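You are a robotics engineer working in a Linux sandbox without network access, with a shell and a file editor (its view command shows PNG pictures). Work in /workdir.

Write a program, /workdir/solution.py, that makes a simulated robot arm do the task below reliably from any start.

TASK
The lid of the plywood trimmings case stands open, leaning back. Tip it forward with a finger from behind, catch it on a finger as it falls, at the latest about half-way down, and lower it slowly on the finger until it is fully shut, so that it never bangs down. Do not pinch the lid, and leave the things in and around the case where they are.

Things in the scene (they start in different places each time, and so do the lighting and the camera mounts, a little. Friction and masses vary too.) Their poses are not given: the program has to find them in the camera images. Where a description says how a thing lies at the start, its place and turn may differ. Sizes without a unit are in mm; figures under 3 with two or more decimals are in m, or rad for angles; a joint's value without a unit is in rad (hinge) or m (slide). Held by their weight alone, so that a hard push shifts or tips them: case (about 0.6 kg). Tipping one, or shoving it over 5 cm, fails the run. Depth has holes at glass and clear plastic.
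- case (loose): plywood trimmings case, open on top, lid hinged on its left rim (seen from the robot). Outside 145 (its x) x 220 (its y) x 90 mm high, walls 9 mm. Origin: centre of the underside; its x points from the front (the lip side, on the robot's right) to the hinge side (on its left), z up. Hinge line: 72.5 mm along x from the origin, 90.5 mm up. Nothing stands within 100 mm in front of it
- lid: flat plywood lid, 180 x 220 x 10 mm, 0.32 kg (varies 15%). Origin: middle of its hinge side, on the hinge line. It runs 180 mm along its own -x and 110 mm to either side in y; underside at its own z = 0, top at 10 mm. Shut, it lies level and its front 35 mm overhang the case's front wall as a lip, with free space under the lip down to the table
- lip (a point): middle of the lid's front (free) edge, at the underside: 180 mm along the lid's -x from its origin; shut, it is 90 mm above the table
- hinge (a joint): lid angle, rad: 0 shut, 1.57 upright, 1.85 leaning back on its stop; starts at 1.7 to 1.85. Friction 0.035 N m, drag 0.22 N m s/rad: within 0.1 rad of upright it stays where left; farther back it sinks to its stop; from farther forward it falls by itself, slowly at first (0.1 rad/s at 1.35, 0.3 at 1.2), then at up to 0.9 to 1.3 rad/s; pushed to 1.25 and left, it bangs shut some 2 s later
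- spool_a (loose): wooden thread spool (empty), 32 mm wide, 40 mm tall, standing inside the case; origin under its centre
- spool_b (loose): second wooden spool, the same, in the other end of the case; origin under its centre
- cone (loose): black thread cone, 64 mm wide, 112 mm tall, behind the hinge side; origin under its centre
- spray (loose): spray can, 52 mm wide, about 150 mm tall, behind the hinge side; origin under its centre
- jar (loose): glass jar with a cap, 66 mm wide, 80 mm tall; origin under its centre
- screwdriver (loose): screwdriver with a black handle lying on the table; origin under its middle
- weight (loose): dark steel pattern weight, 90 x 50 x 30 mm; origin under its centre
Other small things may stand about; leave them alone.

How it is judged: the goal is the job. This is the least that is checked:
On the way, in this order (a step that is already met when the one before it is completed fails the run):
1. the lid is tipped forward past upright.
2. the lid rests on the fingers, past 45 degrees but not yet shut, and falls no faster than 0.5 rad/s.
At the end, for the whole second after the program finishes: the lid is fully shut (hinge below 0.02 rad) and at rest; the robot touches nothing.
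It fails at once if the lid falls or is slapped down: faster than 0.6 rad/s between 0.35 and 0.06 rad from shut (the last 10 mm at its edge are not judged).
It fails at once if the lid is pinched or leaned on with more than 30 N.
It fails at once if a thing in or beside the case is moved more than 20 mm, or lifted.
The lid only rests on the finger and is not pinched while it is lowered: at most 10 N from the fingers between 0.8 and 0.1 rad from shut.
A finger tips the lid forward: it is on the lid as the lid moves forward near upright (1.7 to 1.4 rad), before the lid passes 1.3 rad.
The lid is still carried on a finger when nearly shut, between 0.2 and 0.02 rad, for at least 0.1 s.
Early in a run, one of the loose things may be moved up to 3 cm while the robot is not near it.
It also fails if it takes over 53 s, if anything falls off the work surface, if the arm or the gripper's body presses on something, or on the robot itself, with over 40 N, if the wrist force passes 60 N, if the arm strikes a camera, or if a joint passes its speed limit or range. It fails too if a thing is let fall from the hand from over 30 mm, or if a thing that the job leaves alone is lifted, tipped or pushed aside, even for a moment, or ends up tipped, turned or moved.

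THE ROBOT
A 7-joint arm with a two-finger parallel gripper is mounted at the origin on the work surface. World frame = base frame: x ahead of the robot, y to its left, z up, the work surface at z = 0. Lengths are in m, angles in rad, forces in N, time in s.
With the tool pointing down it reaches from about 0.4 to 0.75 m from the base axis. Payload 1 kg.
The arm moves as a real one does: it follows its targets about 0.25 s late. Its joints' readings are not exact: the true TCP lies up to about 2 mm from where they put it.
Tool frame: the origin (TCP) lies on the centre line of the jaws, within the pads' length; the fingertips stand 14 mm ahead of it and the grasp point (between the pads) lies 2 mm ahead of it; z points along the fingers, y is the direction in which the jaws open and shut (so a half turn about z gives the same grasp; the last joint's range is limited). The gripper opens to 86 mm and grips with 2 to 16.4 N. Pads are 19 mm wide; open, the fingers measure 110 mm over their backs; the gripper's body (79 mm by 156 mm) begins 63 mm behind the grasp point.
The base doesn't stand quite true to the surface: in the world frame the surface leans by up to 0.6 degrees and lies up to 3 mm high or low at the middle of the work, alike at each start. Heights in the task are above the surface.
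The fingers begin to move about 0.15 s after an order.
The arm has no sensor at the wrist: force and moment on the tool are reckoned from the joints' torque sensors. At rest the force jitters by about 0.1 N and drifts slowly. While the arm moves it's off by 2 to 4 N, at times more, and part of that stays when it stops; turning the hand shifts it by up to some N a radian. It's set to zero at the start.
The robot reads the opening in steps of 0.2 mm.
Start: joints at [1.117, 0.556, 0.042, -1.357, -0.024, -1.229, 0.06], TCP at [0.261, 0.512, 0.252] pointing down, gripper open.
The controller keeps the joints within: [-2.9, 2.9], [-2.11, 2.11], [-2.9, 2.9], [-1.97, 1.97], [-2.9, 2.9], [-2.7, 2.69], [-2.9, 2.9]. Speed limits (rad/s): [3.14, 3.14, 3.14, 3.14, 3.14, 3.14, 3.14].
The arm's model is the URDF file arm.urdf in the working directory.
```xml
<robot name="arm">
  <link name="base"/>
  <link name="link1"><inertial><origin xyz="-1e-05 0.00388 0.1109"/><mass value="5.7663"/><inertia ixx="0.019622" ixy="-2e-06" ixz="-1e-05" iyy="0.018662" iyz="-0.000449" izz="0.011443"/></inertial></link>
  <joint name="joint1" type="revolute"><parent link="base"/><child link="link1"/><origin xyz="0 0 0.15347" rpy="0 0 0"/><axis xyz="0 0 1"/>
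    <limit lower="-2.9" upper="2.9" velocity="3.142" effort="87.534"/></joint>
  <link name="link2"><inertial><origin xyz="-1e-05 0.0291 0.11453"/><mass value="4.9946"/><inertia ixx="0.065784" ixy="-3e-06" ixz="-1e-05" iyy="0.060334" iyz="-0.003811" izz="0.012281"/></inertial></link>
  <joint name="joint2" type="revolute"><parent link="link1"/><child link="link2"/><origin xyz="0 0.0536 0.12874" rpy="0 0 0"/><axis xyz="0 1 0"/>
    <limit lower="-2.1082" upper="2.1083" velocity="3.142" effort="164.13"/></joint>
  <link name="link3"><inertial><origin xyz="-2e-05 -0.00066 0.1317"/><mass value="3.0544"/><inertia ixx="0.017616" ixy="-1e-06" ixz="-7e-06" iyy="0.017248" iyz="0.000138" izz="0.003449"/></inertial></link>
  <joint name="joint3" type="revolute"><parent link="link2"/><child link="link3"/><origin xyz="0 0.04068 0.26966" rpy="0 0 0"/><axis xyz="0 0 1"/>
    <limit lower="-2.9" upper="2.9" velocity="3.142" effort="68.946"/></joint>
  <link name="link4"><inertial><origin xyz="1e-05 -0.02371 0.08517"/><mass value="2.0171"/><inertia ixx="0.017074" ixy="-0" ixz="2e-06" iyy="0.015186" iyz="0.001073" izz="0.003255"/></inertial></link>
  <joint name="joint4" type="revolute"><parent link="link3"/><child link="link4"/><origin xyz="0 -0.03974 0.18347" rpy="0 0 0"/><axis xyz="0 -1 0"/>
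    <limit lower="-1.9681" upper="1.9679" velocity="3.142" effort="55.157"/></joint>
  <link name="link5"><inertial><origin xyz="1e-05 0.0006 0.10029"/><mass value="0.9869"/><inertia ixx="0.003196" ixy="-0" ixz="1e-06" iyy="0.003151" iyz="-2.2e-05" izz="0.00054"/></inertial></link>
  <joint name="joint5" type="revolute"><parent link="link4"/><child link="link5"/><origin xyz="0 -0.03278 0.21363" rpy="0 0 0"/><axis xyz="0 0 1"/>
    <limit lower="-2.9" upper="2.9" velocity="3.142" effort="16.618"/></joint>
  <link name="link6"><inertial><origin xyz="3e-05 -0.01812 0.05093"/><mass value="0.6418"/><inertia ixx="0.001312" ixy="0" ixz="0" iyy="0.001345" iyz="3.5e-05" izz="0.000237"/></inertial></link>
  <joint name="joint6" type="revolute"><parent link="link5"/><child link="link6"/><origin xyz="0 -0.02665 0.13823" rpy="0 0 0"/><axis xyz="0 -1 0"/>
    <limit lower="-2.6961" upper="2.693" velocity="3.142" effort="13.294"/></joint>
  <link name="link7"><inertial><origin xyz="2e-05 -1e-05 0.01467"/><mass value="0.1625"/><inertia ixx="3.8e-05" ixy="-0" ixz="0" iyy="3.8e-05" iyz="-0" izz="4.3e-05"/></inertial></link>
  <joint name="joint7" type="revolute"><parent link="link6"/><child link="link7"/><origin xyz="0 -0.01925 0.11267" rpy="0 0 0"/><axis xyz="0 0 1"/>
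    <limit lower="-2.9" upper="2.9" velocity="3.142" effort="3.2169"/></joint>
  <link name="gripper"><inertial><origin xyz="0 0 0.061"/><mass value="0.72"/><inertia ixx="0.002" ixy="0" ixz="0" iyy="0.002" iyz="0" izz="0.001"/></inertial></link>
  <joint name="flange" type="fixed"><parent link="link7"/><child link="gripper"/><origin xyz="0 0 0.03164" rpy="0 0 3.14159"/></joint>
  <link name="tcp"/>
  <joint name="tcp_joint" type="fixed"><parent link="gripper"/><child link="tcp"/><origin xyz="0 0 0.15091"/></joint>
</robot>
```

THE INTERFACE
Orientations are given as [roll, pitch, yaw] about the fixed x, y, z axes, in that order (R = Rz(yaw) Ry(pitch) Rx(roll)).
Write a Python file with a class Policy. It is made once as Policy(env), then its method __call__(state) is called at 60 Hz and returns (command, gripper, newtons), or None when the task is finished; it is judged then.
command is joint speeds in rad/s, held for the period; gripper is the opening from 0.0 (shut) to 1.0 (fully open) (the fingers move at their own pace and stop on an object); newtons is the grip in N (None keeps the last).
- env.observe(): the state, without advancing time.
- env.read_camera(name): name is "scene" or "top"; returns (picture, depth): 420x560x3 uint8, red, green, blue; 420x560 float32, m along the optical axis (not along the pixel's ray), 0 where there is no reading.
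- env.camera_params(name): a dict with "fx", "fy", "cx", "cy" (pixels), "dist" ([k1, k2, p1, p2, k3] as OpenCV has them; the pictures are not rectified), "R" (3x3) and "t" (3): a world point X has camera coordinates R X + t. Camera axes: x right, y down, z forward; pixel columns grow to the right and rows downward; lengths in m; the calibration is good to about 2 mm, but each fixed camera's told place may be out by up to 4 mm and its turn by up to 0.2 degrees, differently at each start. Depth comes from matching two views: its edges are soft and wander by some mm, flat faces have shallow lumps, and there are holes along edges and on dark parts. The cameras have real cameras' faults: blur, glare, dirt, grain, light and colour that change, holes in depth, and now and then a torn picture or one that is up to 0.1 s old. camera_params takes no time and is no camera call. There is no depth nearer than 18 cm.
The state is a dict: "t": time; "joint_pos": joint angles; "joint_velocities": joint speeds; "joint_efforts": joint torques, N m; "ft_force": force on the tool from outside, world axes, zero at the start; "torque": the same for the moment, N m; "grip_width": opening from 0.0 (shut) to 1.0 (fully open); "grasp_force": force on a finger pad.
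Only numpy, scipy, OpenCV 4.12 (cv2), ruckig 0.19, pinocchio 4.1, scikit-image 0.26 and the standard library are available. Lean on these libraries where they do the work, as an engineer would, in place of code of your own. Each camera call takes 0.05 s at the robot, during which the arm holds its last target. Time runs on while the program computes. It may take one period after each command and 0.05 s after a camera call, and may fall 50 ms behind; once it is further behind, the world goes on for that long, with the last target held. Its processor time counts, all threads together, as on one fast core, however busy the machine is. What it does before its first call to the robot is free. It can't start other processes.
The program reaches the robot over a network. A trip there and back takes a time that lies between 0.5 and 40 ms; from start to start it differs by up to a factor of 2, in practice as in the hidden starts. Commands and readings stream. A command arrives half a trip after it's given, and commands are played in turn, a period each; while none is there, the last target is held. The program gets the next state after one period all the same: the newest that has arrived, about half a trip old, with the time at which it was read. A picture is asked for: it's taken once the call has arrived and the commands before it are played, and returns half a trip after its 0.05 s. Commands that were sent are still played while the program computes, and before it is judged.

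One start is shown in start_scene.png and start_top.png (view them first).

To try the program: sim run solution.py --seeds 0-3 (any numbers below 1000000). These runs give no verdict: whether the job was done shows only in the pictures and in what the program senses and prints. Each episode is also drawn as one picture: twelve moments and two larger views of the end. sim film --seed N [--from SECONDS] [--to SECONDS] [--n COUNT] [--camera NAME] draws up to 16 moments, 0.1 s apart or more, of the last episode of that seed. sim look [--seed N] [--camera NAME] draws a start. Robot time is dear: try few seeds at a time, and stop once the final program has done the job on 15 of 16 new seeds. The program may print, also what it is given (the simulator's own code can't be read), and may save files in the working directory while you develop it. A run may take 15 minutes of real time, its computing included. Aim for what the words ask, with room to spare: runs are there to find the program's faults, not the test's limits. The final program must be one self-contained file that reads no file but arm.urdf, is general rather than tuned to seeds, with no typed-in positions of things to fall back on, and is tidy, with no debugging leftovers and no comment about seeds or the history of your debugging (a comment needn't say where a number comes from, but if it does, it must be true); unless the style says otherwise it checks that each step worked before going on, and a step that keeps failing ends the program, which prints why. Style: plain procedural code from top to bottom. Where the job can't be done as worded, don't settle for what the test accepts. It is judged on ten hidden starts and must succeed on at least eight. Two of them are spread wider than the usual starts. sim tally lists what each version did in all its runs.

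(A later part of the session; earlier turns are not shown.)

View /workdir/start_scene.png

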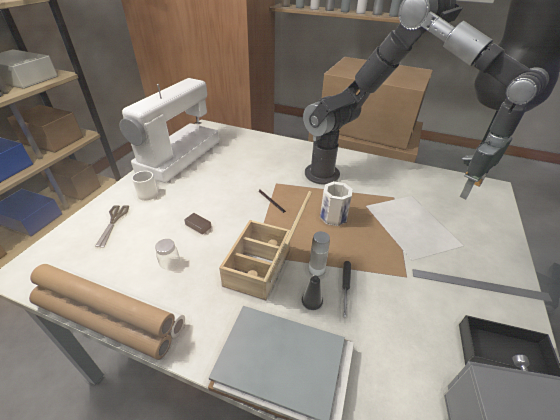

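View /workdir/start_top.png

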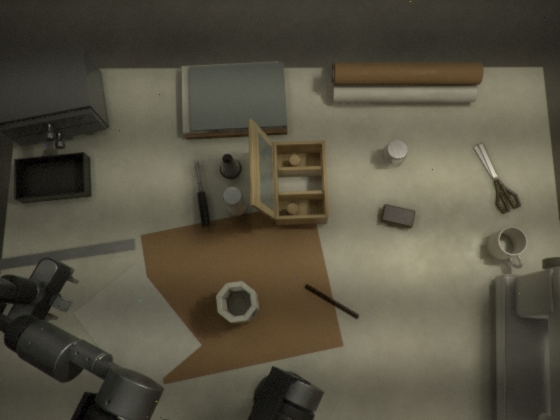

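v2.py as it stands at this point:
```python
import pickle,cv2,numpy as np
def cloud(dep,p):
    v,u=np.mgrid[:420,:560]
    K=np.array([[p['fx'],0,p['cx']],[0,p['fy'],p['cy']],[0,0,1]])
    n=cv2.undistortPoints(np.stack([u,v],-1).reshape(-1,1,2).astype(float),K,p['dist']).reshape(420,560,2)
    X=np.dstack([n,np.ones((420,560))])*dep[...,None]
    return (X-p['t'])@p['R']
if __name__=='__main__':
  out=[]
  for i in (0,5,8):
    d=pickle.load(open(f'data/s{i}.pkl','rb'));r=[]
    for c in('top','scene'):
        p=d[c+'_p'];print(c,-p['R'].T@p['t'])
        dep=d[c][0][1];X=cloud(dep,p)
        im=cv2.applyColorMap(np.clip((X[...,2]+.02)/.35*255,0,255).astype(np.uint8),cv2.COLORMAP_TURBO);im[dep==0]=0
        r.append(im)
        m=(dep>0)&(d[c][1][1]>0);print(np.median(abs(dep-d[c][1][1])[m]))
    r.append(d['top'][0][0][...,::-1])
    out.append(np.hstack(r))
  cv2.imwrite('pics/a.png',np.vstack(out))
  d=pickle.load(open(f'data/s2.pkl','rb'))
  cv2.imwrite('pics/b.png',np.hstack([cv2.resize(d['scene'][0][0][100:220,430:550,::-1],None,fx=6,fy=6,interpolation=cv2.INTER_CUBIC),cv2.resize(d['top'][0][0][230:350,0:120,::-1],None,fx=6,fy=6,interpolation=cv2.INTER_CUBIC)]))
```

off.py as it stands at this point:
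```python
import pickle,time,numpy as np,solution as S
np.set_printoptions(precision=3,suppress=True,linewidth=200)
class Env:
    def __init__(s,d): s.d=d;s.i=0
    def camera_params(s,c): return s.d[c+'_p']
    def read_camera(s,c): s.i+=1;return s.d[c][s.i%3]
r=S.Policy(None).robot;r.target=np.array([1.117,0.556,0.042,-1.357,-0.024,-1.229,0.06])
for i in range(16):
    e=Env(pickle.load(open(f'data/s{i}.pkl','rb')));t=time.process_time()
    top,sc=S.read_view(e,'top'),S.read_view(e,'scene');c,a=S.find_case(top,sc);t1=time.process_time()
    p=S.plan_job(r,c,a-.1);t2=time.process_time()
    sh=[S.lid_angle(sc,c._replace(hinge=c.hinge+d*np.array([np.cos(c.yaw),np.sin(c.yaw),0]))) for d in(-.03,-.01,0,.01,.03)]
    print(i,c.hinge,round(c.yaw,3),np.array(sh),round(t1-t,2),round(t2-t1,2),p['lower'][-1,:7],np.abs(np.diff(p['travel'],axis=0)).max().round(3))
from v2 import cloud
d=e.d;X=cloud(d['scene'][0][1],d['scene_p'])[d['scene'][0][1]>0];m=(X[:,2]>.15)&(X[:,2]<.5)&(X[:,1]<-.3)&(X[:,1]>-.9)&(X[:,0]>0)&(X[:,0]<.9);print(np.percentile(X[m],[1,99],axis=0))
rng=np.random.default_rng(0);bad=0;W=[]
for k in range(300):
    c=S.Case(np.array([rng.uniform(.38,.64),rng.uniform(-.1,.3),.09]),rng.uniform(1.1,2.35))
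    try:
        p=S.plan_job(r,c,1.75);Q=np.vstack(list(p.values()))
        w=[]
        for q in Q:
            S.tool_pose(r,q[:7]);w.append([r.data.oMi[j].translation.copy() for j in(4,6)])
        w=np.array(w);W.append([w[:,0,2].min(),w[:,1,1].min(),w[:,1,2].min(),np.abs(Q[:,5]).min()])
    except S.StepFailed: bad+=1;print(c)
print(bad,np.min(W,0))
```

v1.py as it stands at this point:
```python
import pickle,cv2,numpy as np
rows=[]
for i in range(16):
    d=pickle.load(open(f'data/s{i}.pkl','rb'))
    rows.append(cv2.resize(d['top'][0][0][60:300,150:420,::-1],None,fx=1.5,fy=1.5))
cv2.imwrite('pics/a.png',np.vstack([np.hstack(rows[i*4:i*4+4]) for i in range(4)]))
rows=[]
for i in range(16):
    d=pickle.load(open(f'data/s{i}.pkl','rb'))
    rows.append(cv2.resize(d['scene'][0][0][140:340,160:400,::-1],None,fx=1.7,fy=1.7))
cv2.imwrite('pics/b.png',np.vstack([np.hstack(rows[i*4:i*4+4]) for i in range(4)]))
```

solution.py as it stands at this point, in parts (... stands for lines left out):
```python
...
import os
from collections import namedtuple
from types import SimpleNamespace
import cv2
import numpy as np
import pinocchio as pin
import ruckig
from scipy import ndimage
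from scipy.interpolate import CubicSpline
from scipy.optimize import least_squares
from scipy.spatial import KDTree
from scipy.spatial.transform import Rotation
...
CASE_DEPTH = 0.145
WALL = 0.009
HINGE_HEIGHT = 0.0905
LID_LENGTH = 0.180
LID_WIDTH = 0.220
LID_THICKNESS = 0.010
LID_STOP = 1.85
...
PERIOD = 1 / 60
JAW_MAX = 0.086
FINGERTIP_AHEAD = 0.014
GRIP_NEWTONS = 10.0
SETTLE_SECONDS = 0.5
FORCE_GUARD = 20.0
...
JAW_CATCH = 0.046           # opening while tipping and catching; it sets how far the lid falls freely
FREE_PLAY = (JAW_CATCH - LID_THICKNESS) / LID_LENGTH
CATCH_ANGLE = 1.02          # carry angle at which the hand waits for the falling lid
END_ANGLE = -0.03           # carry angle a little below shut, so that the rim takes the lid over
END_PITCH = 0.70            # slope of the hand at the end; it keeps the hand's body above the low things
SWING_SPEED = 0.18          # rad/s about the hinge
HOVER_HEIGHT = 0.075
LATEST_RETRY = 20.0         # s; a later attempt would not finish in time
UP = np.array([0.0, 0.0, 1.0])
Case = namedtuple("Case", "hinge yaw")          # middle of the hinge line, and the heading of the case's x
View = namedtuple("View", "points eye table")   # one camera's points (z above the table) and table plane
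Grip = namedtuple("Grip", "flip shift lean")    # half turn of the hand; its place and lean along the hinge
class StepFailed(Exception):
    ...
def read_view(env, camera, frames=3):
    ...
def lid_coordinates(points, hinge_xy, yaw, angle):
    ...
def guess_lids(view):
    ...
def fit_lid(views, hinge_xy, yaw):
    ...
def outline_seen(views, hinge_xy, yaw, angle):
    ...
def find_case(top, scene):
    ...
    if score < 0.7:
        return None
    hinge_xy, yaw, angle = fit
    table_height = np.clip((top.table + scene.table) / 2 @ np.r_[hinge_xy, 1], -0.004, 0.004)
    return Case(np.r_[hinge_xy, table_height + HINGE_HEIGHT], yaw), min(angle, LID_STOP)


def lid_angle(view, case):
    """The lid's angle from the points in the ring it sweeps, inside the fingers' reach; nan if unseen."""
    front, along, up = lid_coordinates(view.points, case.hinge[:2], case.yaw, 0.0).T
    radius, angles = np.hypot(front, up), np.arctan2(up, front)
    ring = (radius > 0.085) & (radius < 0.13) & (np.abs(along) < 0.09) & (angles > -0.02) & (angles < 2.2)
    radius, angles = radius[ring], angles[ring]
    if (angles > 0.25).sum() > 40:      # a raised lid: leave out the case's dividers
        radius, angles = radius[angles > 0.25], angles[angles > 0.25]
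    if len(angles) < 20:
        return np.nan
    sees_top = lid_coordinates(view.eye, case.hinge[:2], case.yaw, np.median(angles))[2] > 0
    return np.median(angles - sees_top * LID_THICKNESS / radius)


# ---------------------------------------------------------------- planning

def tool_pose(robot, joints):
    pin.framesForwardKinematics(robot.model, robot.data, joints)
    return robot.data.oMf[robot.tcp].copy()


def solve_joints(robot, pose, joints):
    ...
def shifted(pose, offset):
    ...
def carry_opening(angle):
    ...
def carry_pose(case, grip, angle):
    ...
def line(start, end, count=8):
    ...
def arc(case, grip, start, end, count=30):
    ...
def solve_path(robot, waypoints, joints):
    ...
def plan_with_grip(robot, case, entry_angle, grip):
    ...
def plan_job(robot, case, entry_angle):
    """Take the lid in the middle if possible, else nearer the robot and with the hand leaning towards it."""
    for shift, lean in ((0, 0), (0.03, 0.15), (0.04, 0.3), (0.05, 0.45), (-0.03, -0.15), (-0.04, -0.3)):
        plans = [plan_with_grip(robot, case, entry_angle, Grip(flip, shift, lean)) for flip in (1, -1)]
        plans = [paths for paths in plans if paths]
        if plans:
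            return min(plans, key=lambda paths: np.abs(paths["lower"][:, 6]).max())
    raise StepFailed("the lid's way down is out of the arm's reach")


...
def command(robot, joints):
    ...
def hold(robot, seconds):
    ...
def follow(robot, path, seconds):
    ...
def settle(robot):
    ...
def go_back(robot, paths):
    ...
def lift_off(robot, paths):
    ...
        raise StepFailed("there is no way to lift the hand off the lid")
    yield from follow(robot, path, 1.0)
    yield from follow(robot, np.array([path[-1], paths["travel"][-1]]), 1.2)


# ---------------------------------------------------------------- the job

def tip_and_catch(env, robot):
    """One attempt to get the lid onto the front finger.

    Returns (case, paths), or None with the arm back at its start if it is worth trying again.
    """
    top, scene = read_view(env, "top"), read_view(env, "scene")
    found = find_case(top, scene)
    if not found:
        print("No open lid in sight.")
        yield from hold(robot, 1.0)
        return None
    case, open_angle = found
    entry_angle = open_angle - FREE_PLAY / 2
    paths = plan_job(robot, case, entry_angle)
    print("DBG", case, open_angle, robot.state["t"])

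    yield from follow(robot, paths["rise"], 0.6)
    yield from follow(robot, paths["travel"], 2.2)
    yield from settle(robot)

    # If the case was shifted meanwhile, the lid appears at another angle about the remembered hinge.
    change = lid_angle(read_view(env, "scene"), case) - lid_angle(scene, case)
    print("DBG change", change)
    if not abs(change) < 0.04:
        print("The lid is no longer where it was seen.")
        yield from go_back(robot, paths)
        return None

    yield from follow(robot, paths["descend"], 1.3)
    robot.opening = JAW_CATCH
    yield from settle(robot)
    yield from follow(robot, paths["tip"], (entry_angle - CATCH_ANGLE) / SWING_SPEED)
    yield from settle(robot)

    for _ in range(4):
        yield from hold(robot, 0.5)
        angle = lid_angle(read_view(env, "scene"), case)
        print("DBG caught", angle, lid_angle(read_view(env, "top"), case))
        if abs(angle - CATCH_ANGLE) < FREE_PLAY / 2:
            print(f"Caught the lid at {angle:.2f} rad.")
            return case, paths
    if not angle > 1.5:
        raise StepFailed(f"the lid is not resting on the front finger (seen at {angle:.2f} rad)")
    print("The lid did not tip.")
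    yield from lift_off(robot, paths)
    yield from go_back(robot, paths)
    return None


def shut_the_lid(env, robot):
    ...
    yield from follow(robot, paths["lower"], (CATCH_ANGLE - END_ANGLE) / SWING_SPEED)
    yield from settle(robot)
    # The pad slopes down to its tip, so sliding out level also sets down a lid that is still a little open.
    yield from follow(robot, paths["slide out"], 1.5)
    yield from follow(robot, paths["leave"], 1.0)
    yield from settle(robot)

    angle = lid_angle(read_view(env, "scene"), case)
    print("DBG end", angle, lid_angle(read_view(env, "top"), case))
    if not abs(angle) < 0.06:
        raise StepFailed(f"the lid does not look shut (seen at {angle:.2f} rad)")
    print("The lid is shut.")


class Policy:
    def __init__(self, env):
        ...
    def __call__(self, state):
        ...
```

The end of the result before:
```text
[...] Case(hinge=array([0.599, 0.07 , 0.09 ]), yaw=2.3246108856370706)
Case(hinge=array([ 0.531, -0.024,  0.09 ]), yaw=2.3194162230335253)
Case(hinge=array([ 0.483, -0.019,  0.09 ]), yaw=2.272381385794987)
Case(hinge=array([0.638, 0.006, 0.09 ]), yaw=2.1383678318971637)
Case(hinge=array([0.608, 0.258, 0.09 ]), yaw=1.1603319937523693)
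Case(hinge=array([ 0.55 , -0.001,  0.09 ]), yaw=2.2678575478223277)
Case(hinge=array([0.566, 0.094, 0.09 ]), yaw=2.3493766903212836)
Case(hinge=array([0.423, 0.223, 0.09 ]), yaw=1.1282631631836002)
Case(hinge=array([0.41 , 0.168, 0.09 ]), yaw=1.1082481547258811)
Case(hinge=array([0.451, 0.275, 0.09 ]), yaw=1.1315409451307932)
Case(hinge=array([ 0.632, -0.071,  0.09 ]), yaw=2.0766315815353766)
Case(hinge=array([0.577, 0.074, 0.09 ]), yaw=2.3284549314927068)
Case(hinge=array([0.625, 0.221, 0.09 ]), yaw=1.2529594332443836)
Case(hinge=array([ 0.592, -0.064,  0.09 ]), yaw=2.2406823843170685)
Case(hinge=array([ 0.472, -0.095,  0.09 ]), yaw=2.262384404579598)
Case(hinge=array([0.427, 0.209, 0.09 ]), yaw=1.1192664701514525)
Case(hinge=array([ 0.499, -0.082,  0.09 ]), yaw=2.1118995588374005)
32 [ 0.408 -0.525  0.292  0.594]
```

```bash
cd /workdir; python - <<'E'
s=open('solution.py').read()
a=s.index('def lid_angle');b=s.index('# ---------------------------------------------------------------- planning')
s=s[:a]+'''def lid_angle(views, case, hand):
    """The lid's angle from the points in the ring it sweeps, those at the hand left out; nan if unseen."""
    samples = []
    for view in views:
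        points = view.points[np.linalg.norm(view.points - hand, axis=1) > 0.05]
        front, along, up = lid_coordinates(points, case.hinge[:2], case.yaw, 0.0).T
        radius, angles = np.hypot(front, up), np.arctan2(up, front)
        ring = (radius > 0.085) & (radius < 0.19) & (np.abs(along) < 0.13) & (angles > -0.02) & (angles < 2.2)
        sees_top = lid_coordinates(view.eye, case.hinge[:2], case.yaw, 0.0)
        sees_top = np.arctan2(sees_top[2], sees_top[0]) > angles[ring]
        samples.append(angles[ring] - sees_top * LID_THICKNESS / radius[ring])
    samples = np.concatenate(samples)
    raised = samples[samples > 0.25]    # above the case's rim and dividers
    print("DBG n", len(raised), len(samples))
    if len(raised) > 40:
        return np.median(raised)
    return np.median(samples) if len(samples) > 500 else np.nan


'''+s[b:]
s=s.replace('''        sees_top = lid_coordinates(view.eye, case.hinge[:2], case.yaw, 0.0)
        sees_top = np.arctan2(sees_top[2], sees_top[0]) > angles[ring]
''','''        eye_front, _, eye_up = lid_coordinates(view.eye, case.hinge[:2], case.yaw, 0.0)
        sees_top = np.arctan2(eye_up, eye_front) > angles[ring]
''')
s=s.replace('''    change = lid_angle(read_view(env, "scene"), case) - lid_angle(scene, case)
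''','''    hand = tool_pose(robot, robot.target).translation
    change = lid_angle([read_view(env, "scene")], case, hand) - lid_angle([scene], case, hand)
''')
s=s.replace('''        angle = lid_angle(read_view(env, "scene"), case)
        print("DBG caught", angle, lid_angle(read_view(env, "top"), case))
''','''        angle = look_at_lid(env, robot, case)
''')
s=s.replace('''    angle = lid_angle(read_view(env, "scene"), case)
    print("DBG end", angle, lid_angle(read_view(env, "top"), case))
''','''    angle = look_at_lid(env, robot, case)
    print("DBG end", angle)
''')
s=s.replace('''def tip_and_catch(''','''def look_at_lid(env, robot, case):
    views = [read_view(env, "top"), read_view(env, "scene")]
    return lid_angle(views, case, tool_pose(robot, robot.target).translation)


def tip_and_catch(''')
s=s.replace("(0.05, 0.45), (-0.03","(0.05, 0.45), (0.06, 0.6), (-0.03")
open('solution.py','w').write(s)
s=open('off.py').read()
s=s.replace("S.lid_angle(sc,","S.lid_angle([sc],").replace(",0]))) for d",",0])),np.zeros(3)) for d").replace("range(300)","range(1)")
open('off.py','w').write(s)
E
python off.py | grep -v scores | awk '/DBG n/{if(++k%5==3)printf "%s/%s ",$3,$4;next}{print}' | cut -c1-100; sim run solution.py --seeds 0
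```

```text
1061/1070 0 [0.431 0.165 0.089] 1.851 [2.063 1.926 1.858 1.785 1.638] 0.87 0.11 [-0.327  0.874  0.  
1237/1249 1 [0.518 0.173 0.095] 1.922 [2.055 1.924 1.856 1.782 1.636] 0.72 0.07 [-0.317  1.002  0.14
720/725 2 [0.463 0.049 0.089] 1.921 [2.065 1.938 1.871 1.8   1.657] 0.75 0.07 [-0.468  1.018  0.041 
208/213 3 [0.544 0.031 0.09 ] 1.623 [2.067 1.961 1.904 1.845 1.662] 0.78 0.06 [-0.564  1.     0.076 
418/446 4 [0.526 0.086 0.091] 1.617 [2.049 1.93  1.864 1.797 1.591] 0.76 0.07 [-0.496  0.929  0.05  
715/737 5 [ 0.579 -0.009  0.091] 1.369 [2.104 1.923 1.86  1.792 1.657] 0.78 0.07 [-0.652  0.951  0.0
198/228 6 [ 0.533 -0.028  0.089] 1.718 [2.06  1.956 1.899 1.842 1.654] 0.75 0.07 [-0.615  1.098  0.1
403/420 7 [0.549 0.025 0.092] 1.462 [2.108 1.984 1.866 1.804 1.679] 0.79 0.08 [-0.6    0.931  0.035 
1698/1726 8 [0.404 0.259 0.091] 2.19 [2.077 1.946 1.875 1.802 1.657] 0.73 0.07 [-0.108  0.93   0.105
492/497 9 [0.509 0.118 0.091] 1.668 [2.06  1.94  1.876 1.811 1.678] 0.78 0.08 [-0.442  0.909  0.046 
274/285 10 [ 0.461 -0.013  0.091] 1.758 [2.061 1.943 1.88  1.815 1.616] 0.76 0.07 [-0.595  1.005 -0.
527/574 11 [ 0.572 -0.019  0.089] 1.477 [2.089 1.905 1.84  1.772 1.645] 0.75 0.06 [-0.649  1.01   0.
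1145/1147 12 [0.444 0.224 0.088] 1.849 [2.054 1.922 1.852 1.781 1.636] 0.77 0.08 [-0.253  0.859  0.0
802/821 13 [0.563 0.118 0.095] 1.756 [2.06  1.932 1.865 1.797 1.658] 0.75 0.06 [-0.425  1.018  0.144
1153/1170 14 [0.478 0.094 0.087] 2.062 [2.052 1.921 1.85  1.778 1.632] 0.75 0.08 [-0.372  1.068  0.1
732/766 15 [0.564 0.013 0.089] 1.287 [2.098 1.917 1.852 1.783 1.654] 0.97 0.11 [-0.639  0.88   0.012
[[ 0.006 -0.727  0.153]
 [ 0.351 -0.608  0.311]]
0 [ 0.59  -0.373  0.308  1.124]
seed 0: ran (27.34 s, 0.06 s of it while the program computed)
  peaks (forces smoothed over 0.04 s; joint_speed as a share of its limit): {'wrist_N': 1.68, 'joint_speed': 0.09}
  printed:
    DBG scores [(np.float64(0.97), array([0.519, 0.174])), (np.float64(0.97), array([0.519, 0.173]))]
    DBG Case(hinge=array([0.51921783, 0.17351922, 0.0945    ]), yaw=np.float64(1.9252143942180306)) 1.85 1.0
    DBG settle 5.93 [ 0.2 -0.6  0.4] [ 1.7 -1.  -1.7] 85.9 0.0
    DBG n 1214 1244
    DBG n 1248 1270
    DBG change 0.0020686192337124876
    DBG settle 8.53 [ 0.6 -1.1  0.5] [ 2.6 -0.7  0.4] 46.5 0.0
    DBG settle 13.69 [ 0.1 -1.   0.1] [ 1.5 -1.   0.5] 45.9 0.0
    DBG n 670 690
    Caught the lid at 1.01 rad.
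    DBG settle 21.48 [-0.2 -1.  -0.2] [ 1.6 -0.4  1.5] 85.9 0.0
    DBG settle 25.71 [-0.3 -0.9 -0.5] [ 1.5 -1.2 -0.5] 85.9 0.0
    DBG n 3 3013
    DBG end -0.005973207175405865
    The lid is shut.
seed 0 drawn, picture: /workdir/pics/film_17_0.png
1 run
```

View /workdir/pics/film_17_0.png

```bash
cd /workdir; sim film --seed 0 --from 8 --to 24 --n 16; sim film --seed 0 --from 19 --to 23.5 --n 6 --camera scene; sim look --camera x
```

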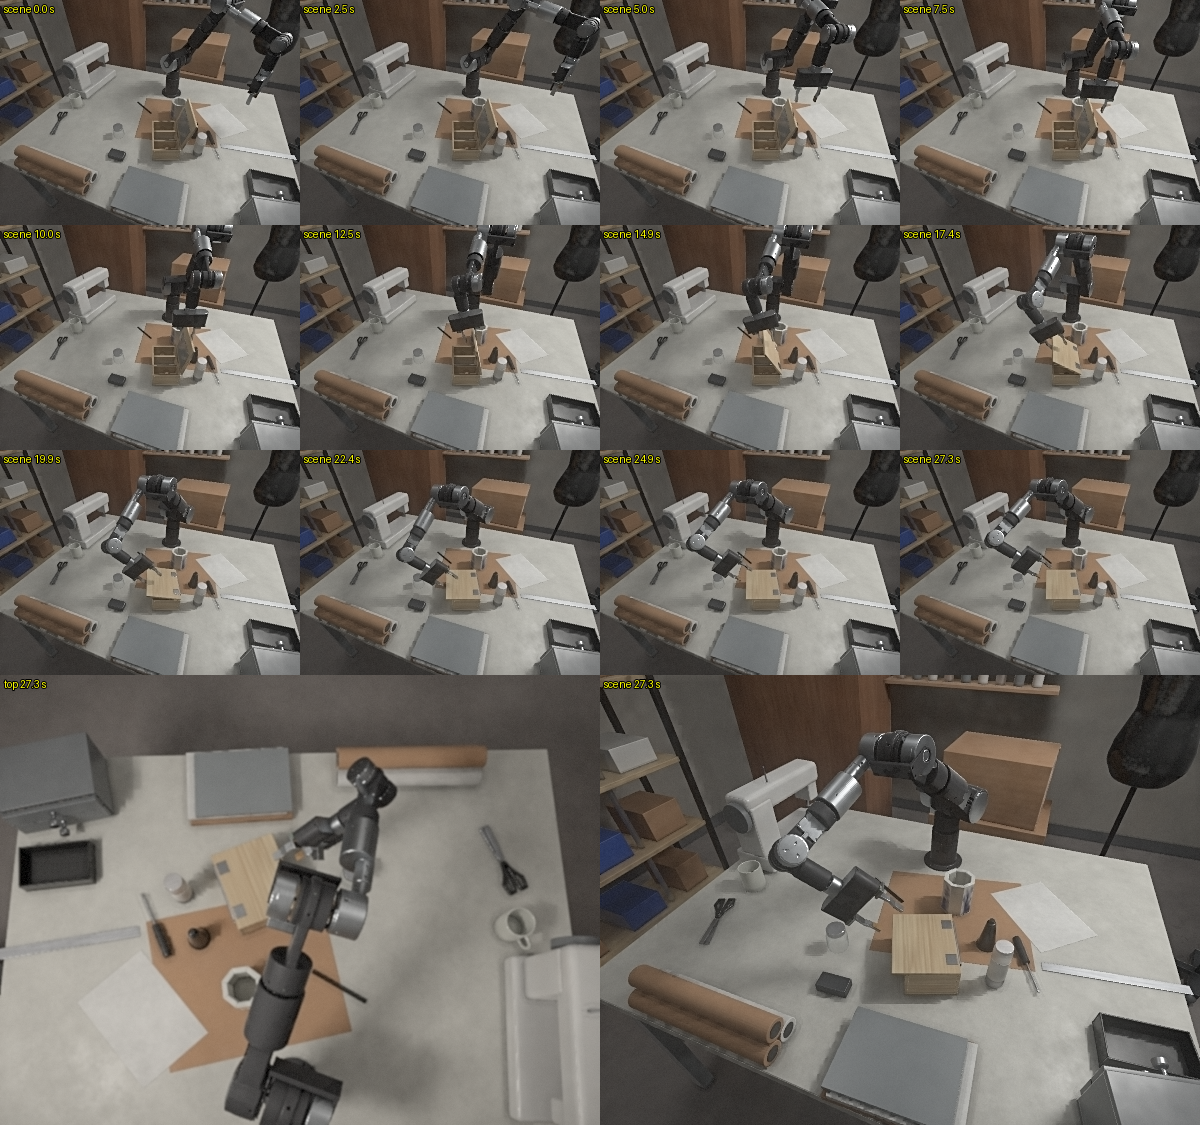

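```text
picture: /workdir/pics/part_0_0.png
picture: /workdir/pics/part_1_0.png
refused: cameras: scene, top
```

View /workdir/pics/part_1_0.png

```bash
cd /workdir; cat > mkprobe.py <<'E'
s=open('solution.py').read()
s+='''

import pickle, time
_Policy = Policy
class Policy(_Policy):
    """Development probe: records scene pictures and forces while the lid moves."""
    def __init__(self, env):
        super().__init__(env); self.env=env; self.log=[]; self.pics=[]; self.n=0; self.case=None
    def __call__(self, state):
        out = super().__call__(state)
        p = tool_pose(self.robot, state["joint_pos"])
        self.log.append(np.r_[state["t"], p.translation, state["ft_force"], state["grip_width"], state["grasp_force"]])
        self.n+=1
        if state["t"]>8 and self.n%18==0 and out is not None:
            self.pics.append((state["t"], p.translation, *self.env.read_camera("scene")))
        if out is None:
            pickle.dump((self.log,self.pics,self.env.camera_params("scene"),tuple(CASES[-1][0])),open("/workdir/data/probe_%d.pkl"%time.time_ns(),"wb"))
        return out
CASES=[]
_fc=find_case
def find_case(*a):
    r=_fc(*a); CASES.append(r); return r
'''
open('probe.py','w').write(s)
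E
python mkprobe.py; sim run probe.py --seeds 1 | grep -v "DBG n"; ls data/probe*
```

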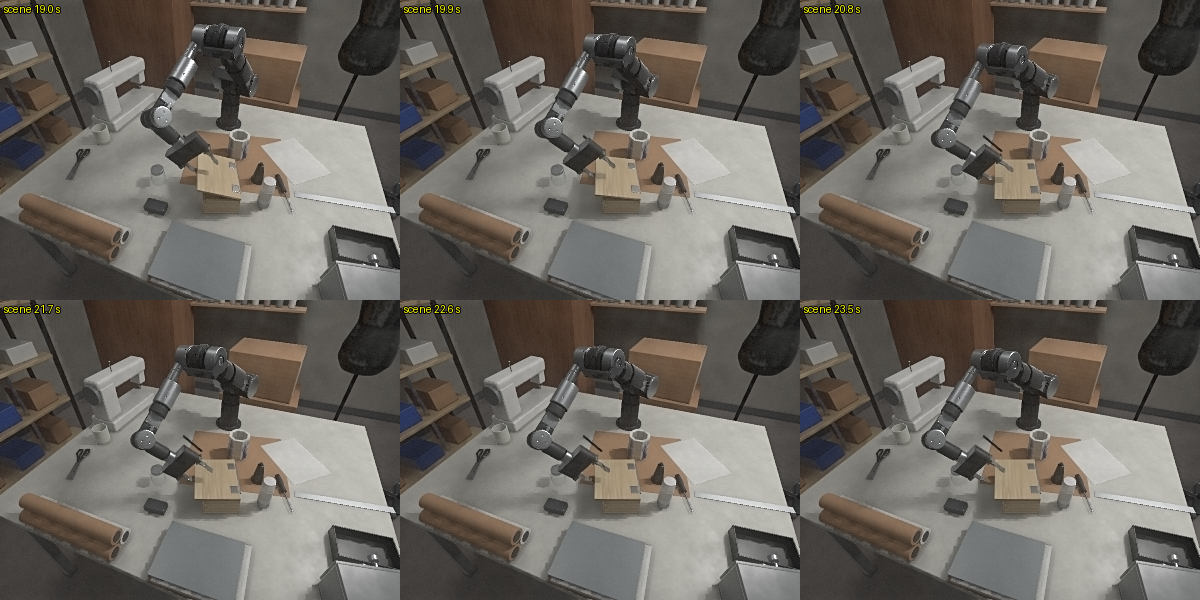

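```text
seed 1: stopped at 29.60 s: the program stopped with an error, or used up its computing time (29.6 s, 0.11 s of it while the program computed)
  peaks (forces smoothed over 0.04 s; joint_speed as a share of its limit): {'wrist_N': 1.8, 'joint_speed': 0.08}
  printed:
    Traceback (most recent call last):
      File "/workdir/probe.py", line 453, in __call__
        pickle.dump((self.log,self.pics,self.env.camera_params("scene"),tuple(CASES[-1][0])),open("/workdir/data/probe_%d.pkl"%time.time_ns(),"wb"))
        ~~~~~~~~~~~^^^^^^^^^^^^^^^^^^^^^^^^^^^^^^^^^^^^^^^^^^^^^^^^^^^^^^^^^^^^^^^^^^^^^^^^^^^^^^^^^^^^^^^^^^^^^^^^^^^^^^^^^^^^^^^^^^^^^^^^^^^^^^^^^
    OSError: [Errno 27] File too large
    DBG scores [(np.float64(0.98), array([0.43 , 0.166])), (np.float64(0.98), array([0.44 , 0.169]))]
    DBG Case(hinge=array([0.42969162, 0.16596744, 0.08903353]), yaw=np.float64(1.8550263720756412)) 1.85 1.0
    DBG settle 5.97 [ 0.  -0.8  0.2] [-3.8  0.9  1.3] 85.9 0.0
    DBG change -0.0027311495152533283
    DBG settle 8.68 [ 0.5 -0.9  0.5] [-1.   0.2  2.5] 46.1 0.0
    DBG settle 14.89 [ 0.1 -1.3 -0.1] [-1.6  1.9 -2.2] 45.9 0.3406650174292736
    Caught the lid at 1.01 rad.
    DBG settle 24.19 [-0.4 -1.  -0.2] [-0.5  1.  -1.7] 85.9 0.0
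    DBG settle 29.27 [-0.4 -0.9 -0.3] [-0.2  0.1 -4.9] 85.9 0.0
    DBG end -0.0016311273000910766
    The lid is shut.
seed 1 drawn, picture: /workdir/pics/film_18_1.png
1 run
data/probe_1799219489651913287.pkl
```

```bash
cd /workdir; rm data/probe*; python - <<'E'
s=open('mkprobe.py').read()
s=s.replace('''self.pics.append((state["t"], p.translation, *self.env.read_camera("scene")))''','''im,dp=self.env.read_camera("scene"); self.pics.append((state["t"], p.translation, cv2.imencode(".jpg",im[110:330,170:420,::-1])[1], (dp[110:330,170:420]*1e4).clip(0,65000).astype(np.uint16)))''').replace('self.n%18','self.n%20')
open('mkprobe.py','w').write(s)
E
cat > ana.py <<'E'
import pickle,glob,cv2,numpy as np,solution as S,io,contextlib
from v2 import cloud
f=sorted(glob.glob('data/probe*'))[-1];log,pics,p,case=pickle.load(open(f,'rb'));case=S.Case(*case);log=np.array(log);prev=None;T=[]
for t,h,j,d in pics:
    D=np.zeros((420,560));D[110:330,170:420]=d/1e4;X=cloud(D,p)[D>0];X[:,2]-=np.median(X[abs(X[:,2])<.015,2])
    with contextlib.redirect_stdout(io.StringIO()): a=S.lid_angle([S.View(X,-p['R'].T@p['t'],0)],case,h)
    L=S.lid_coordinates(X,case.hinge[:2],case.yaw,0.);r=np.hypot(L[:,0],L[:,2]);an=np.arctan2(L[:,2],L[:,0]);m=(r>.08)&(r<.13)&(abs(L[:,1])<.09)&(abs(an-a)<.25)
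    b=np.median(an[m]-.01/r[m]) if m.sum() else np.nan
    l=log[np.searchsorted(log[:,0],t)]
    print('%.2f ring %.3f top %.3f rate %.2f'%(t,a,b,(b-prev[1])/(t-prev[0]) if prev else 0),l[4:].round(2));prev=t,b
    im=cv2.imdecode(j,1);cv2.putText(im,'%.1f'%t,(2,15),0,.5,(0,0,255));T.append(cv2.resize(im,None,fx=1.7,fy=1.7,interpolation=cv2.INTER_CUBIC))
T=T[1:-4];T=[T[i] for i in np.linspace(0,len(T)-1,16).astype(int)]
cv2.imwrite('pics/a.png',np.vstack([np.hstack(T[i*4:i*4+4]) for i in range(4)]))
E
python mkprobe.py; sim run probe.py --seeds 2 | grep -v "DBG n"; python ana.py
```

View /workdir/pics/a.png

```text
seed 2: ran (30.57 s, 0.05 s of it while the program computed)
  peaks (forces smoothed over 0.04 s; joint_speed as a share of its limit): {'wrist_N': 1.61, 'joint_speed': 0.13}
  printed:
    DBG scores [(np.float64(0.97), array([0.545, 0.031]))]
    DBG Case(hinge=array([0.54527092, 0.03120685, 0.08962856]), yaw=np.float64(1.6359849811323015)) 1.85 1.0
    DBG settle 5.93 [-0.2 -0.4  0.4] [-2.2 -0.9  1.7] 85.9 0.0
    DBG change -0.00048644136584541364
    DBG settle 8.58 [ 0.2 -1.2  0.5] [-0.7 -1.6  0.3] 46.1 0.0
    DBG settle 14.74 [-0.2 -1.5 -0. ] [ 1.6 -1.1 -2. ] 45.9 0.45620586024597287
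    Caught the lid at 1.03 rad.
    DBG settle 23.89 [-0.5 -0.9 -0.3] [-2.1 -1.7  1.5] 85.9 0.0
    DBG settle 28.93 [-0.5 -0.9 -0.4] [ 1.  -1.6 -1.2] 85.9 0.0
    DBG end 0.00027138931689804635
    The lid is shut.
seed 2 drawn, picture: /workdir/pics/film_19_2.png
1 run
8.22 ring 1.907 top 1.818 rate 0.00 [-0.97 -1.74  0.49  0.97  0.  ]
8.62 ring 1.906 top 1.814 rate -0.01 [-0.81 -1.91  0.45  0.54  0.  ]
9.02 ring 1.908 top 1.817 rate 0.01 [-0.54 -2.03  0.5   0.53  0.  ]
9.42 ring 1.907 top 1.814 rate -0.01 [-1.41 -1.65 -0.23  0.53  0.  ]
9.81 ring 1.899 top 1.859 rate 0.12 [-2.07  0.11 -0.33  0.53  0.39]
10.20 ring 1.849 top 1.824 rate -0.09 [-0.29 -0.43 -0.56  0.53  0.56]
10.59 ring 1.739 top 1.770 rate -0.14 [-0.58 -1.24 -0.56  0.53  0.39]
10.99 ring 1.687 top 1.708 rate -0.15 [ 0.94 -2.42 -0.66  0.53  0.34]
11.39 ring 1.627 top 1.649 rate -0.15 [-1.88 -1.33  0.53  0.53  0.27]
11.78 ring 1.575 top 1.594 rate -0.14 [ 0.6  -1.53  0.    0.53  0.21]
12.18 ring 1.526 top 1.542 rate -0.13 [ 0.25 -0.42 -0.62  0.53  0.17]
12.57 ring 1.459 top 1.470 rate -0.18 [ 0.17 -1.64 -0.37  0.53  0.13]
12.97 ring 1.399 top 1.411 rate -0.15 [-1.04 -1.61  0.47  0.53  0.07]
13.37 ring 1.333 top 1.344 rate -0.17 [-1.19 -1.7   0.18  0.53  0.02]
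13.76 ring 1.243 top 1.255 rate -0.23 [ 0.24 -1.18 -1.66  0.53  0.  ]
14.15 ring 1.108 top 1.116 rate -0.35 [ 0.67 -0.87 -1.54  0.53  0.  ]
14.54 ring 1.032 top 1.045 rate -0.18 [ 1.03 -1.25 -2.03  0.53  0.39]
14.94 ring 1.024 top 1.033 rate -0.03 [ 1.33 -1.4  -1.99  0.53  0.49]
15.68 ring 1.025 top 1.035 rate 0.00 [ 0.86 -1.27 -1.71  0.53  0.51]
16.07 ring 1.026 top 1.038 rate 0.01 [ 0.39 -0.81 -1.15  0.54  0.29]
16.47 ring 0.994 top 1.006 rate -0.08 [ 1.2  -1.09 -1.33  0.56  0.23]
16.87 ring 0.934 top 0.947 rate -0.15 [-0.9  -2.35 -1.53  0.6   0.23]
17.27 ring 0.875 top 0.884 rate -0.16 [-0.82 -1.82 -2.63  0.64  0.26]
17.66 ring 0.811 top 0.829 rate -0.14 [-0.29 -1.75 -2.31  0.69  0.29]
18.05 ring 0.739 top 0.750 rate -0.20 [-0.34 -1.75 -1.03  0.73  0.31]
18.44 ring 0.676 top 0.682 rate -0.17 [-1.31 -0.2   0.73  0.77  0.34]
18.83 ring 0.610 top 0.620 rate -0.16 [-0.77  0.17 -0.52  0.81  0.36]
19.23 ring 0.555 top 0.564 rate -0.14 [-0.74  0.56 -2.01  0.85  0.43]
19.63 ring 0.485 top 0.491 rate -0.18 [-1.86  0.28 -1.62  0.89  0.53]
20.02 ring 0.422 top 0.429 rate -0.16 [-0.22 -0.91 -2.79  0.94  0.48]
20.42 ring 0.363 top 0.365 rate -0.16 [-1.68 -2.11 -3.13  0.98  0.5 ]
20.81 ring 0.297 top 0.303 rate -0.16 [-1.09 -2.   -2.85  1.    0.43]
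21.21 ring 0.267 top 0.240 rate -0.16 [-1.58 -0.99 -1.75  1.    0.44]
21.61 ring 0.698 top 0.604 rate 0.91 [-0.61 -1.4  -2.15  1.    0.45]
22.00 ring 0.626 top 0.490 rate -0.29 [ 0.34 -3.48 -2.08  1.    0.45]
22.39 ring 0.585 top 0.475 rate -0.04 [ 0.45 -2.34 -1.4   1.    0.46]
22.78 ring 0.516 top 0.368 rate -0.27 [-1.58 -2.67 -0.22  1.    0.  ]
23.18 ring 0.473 top 0.307 rate -0.15 [-1.23 -1.65  0.9   1.    0.  ]
23.58 ring 0.461 top 0.341 rate 0.08 [-2.01 -1.76  1.22  1.    0.  ]
23.98 ring 0.462 top 0.312 rate -0.07 [-2.13 -1.59  1.45  1.    0.  ]
24.37 ring 0.456 top 0.310 rate -0.00 [-1.76 -1.76  1.48  1.    0.  ]
24.76 ring 0.436 top 0.258 rate -0.13 [-2.13 -1.53  0.6   1.    0.  ]
25.16 ring 0.430 top 0.209 rate -0.12 [-0.22 -1.64 -0.95  1.    0.  ]
25.56 ring 0.413 top 0.066 rate -0.36 [-1.15 -1.56 -0.47  1.    0.  ]
25.95 ring 0.381 top 0.032 rate -0.09 [ 0.07 -1.48 -0.79  1.    0.  ]
26.34 ring 0.361 top 0.015 rate -0.04 [-0.48 -2.58 -1.59  1.    0.  ]
26.73 ring -0.010 top -0.009 rate -0.06 [-0.89 -3.53 -1.7   1.    0.  ]
27.13 ring -0.008 top -0.012 rate -0.01 [-1.1  -3.04 -2.63  1.    0.  ]
27.53 ring -0.013 top -0.012 rate -0.00 [-0.77 -2.92 -1.41  1.    0.  ]
27.93 ring -0.007 top -0.006 rate 0.02 [-1.1  -1.43 -1.84  1.    0.  ]
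28.32 ring -0.013 top -0.013 rate -0.02 [-0.42 -1.31 -1.71  1.    0.  ]
28.71 ring -0.007 top -0.006 rate 0.02 [ 0.61 -2.32 -1.33  1.    0.  ]
```

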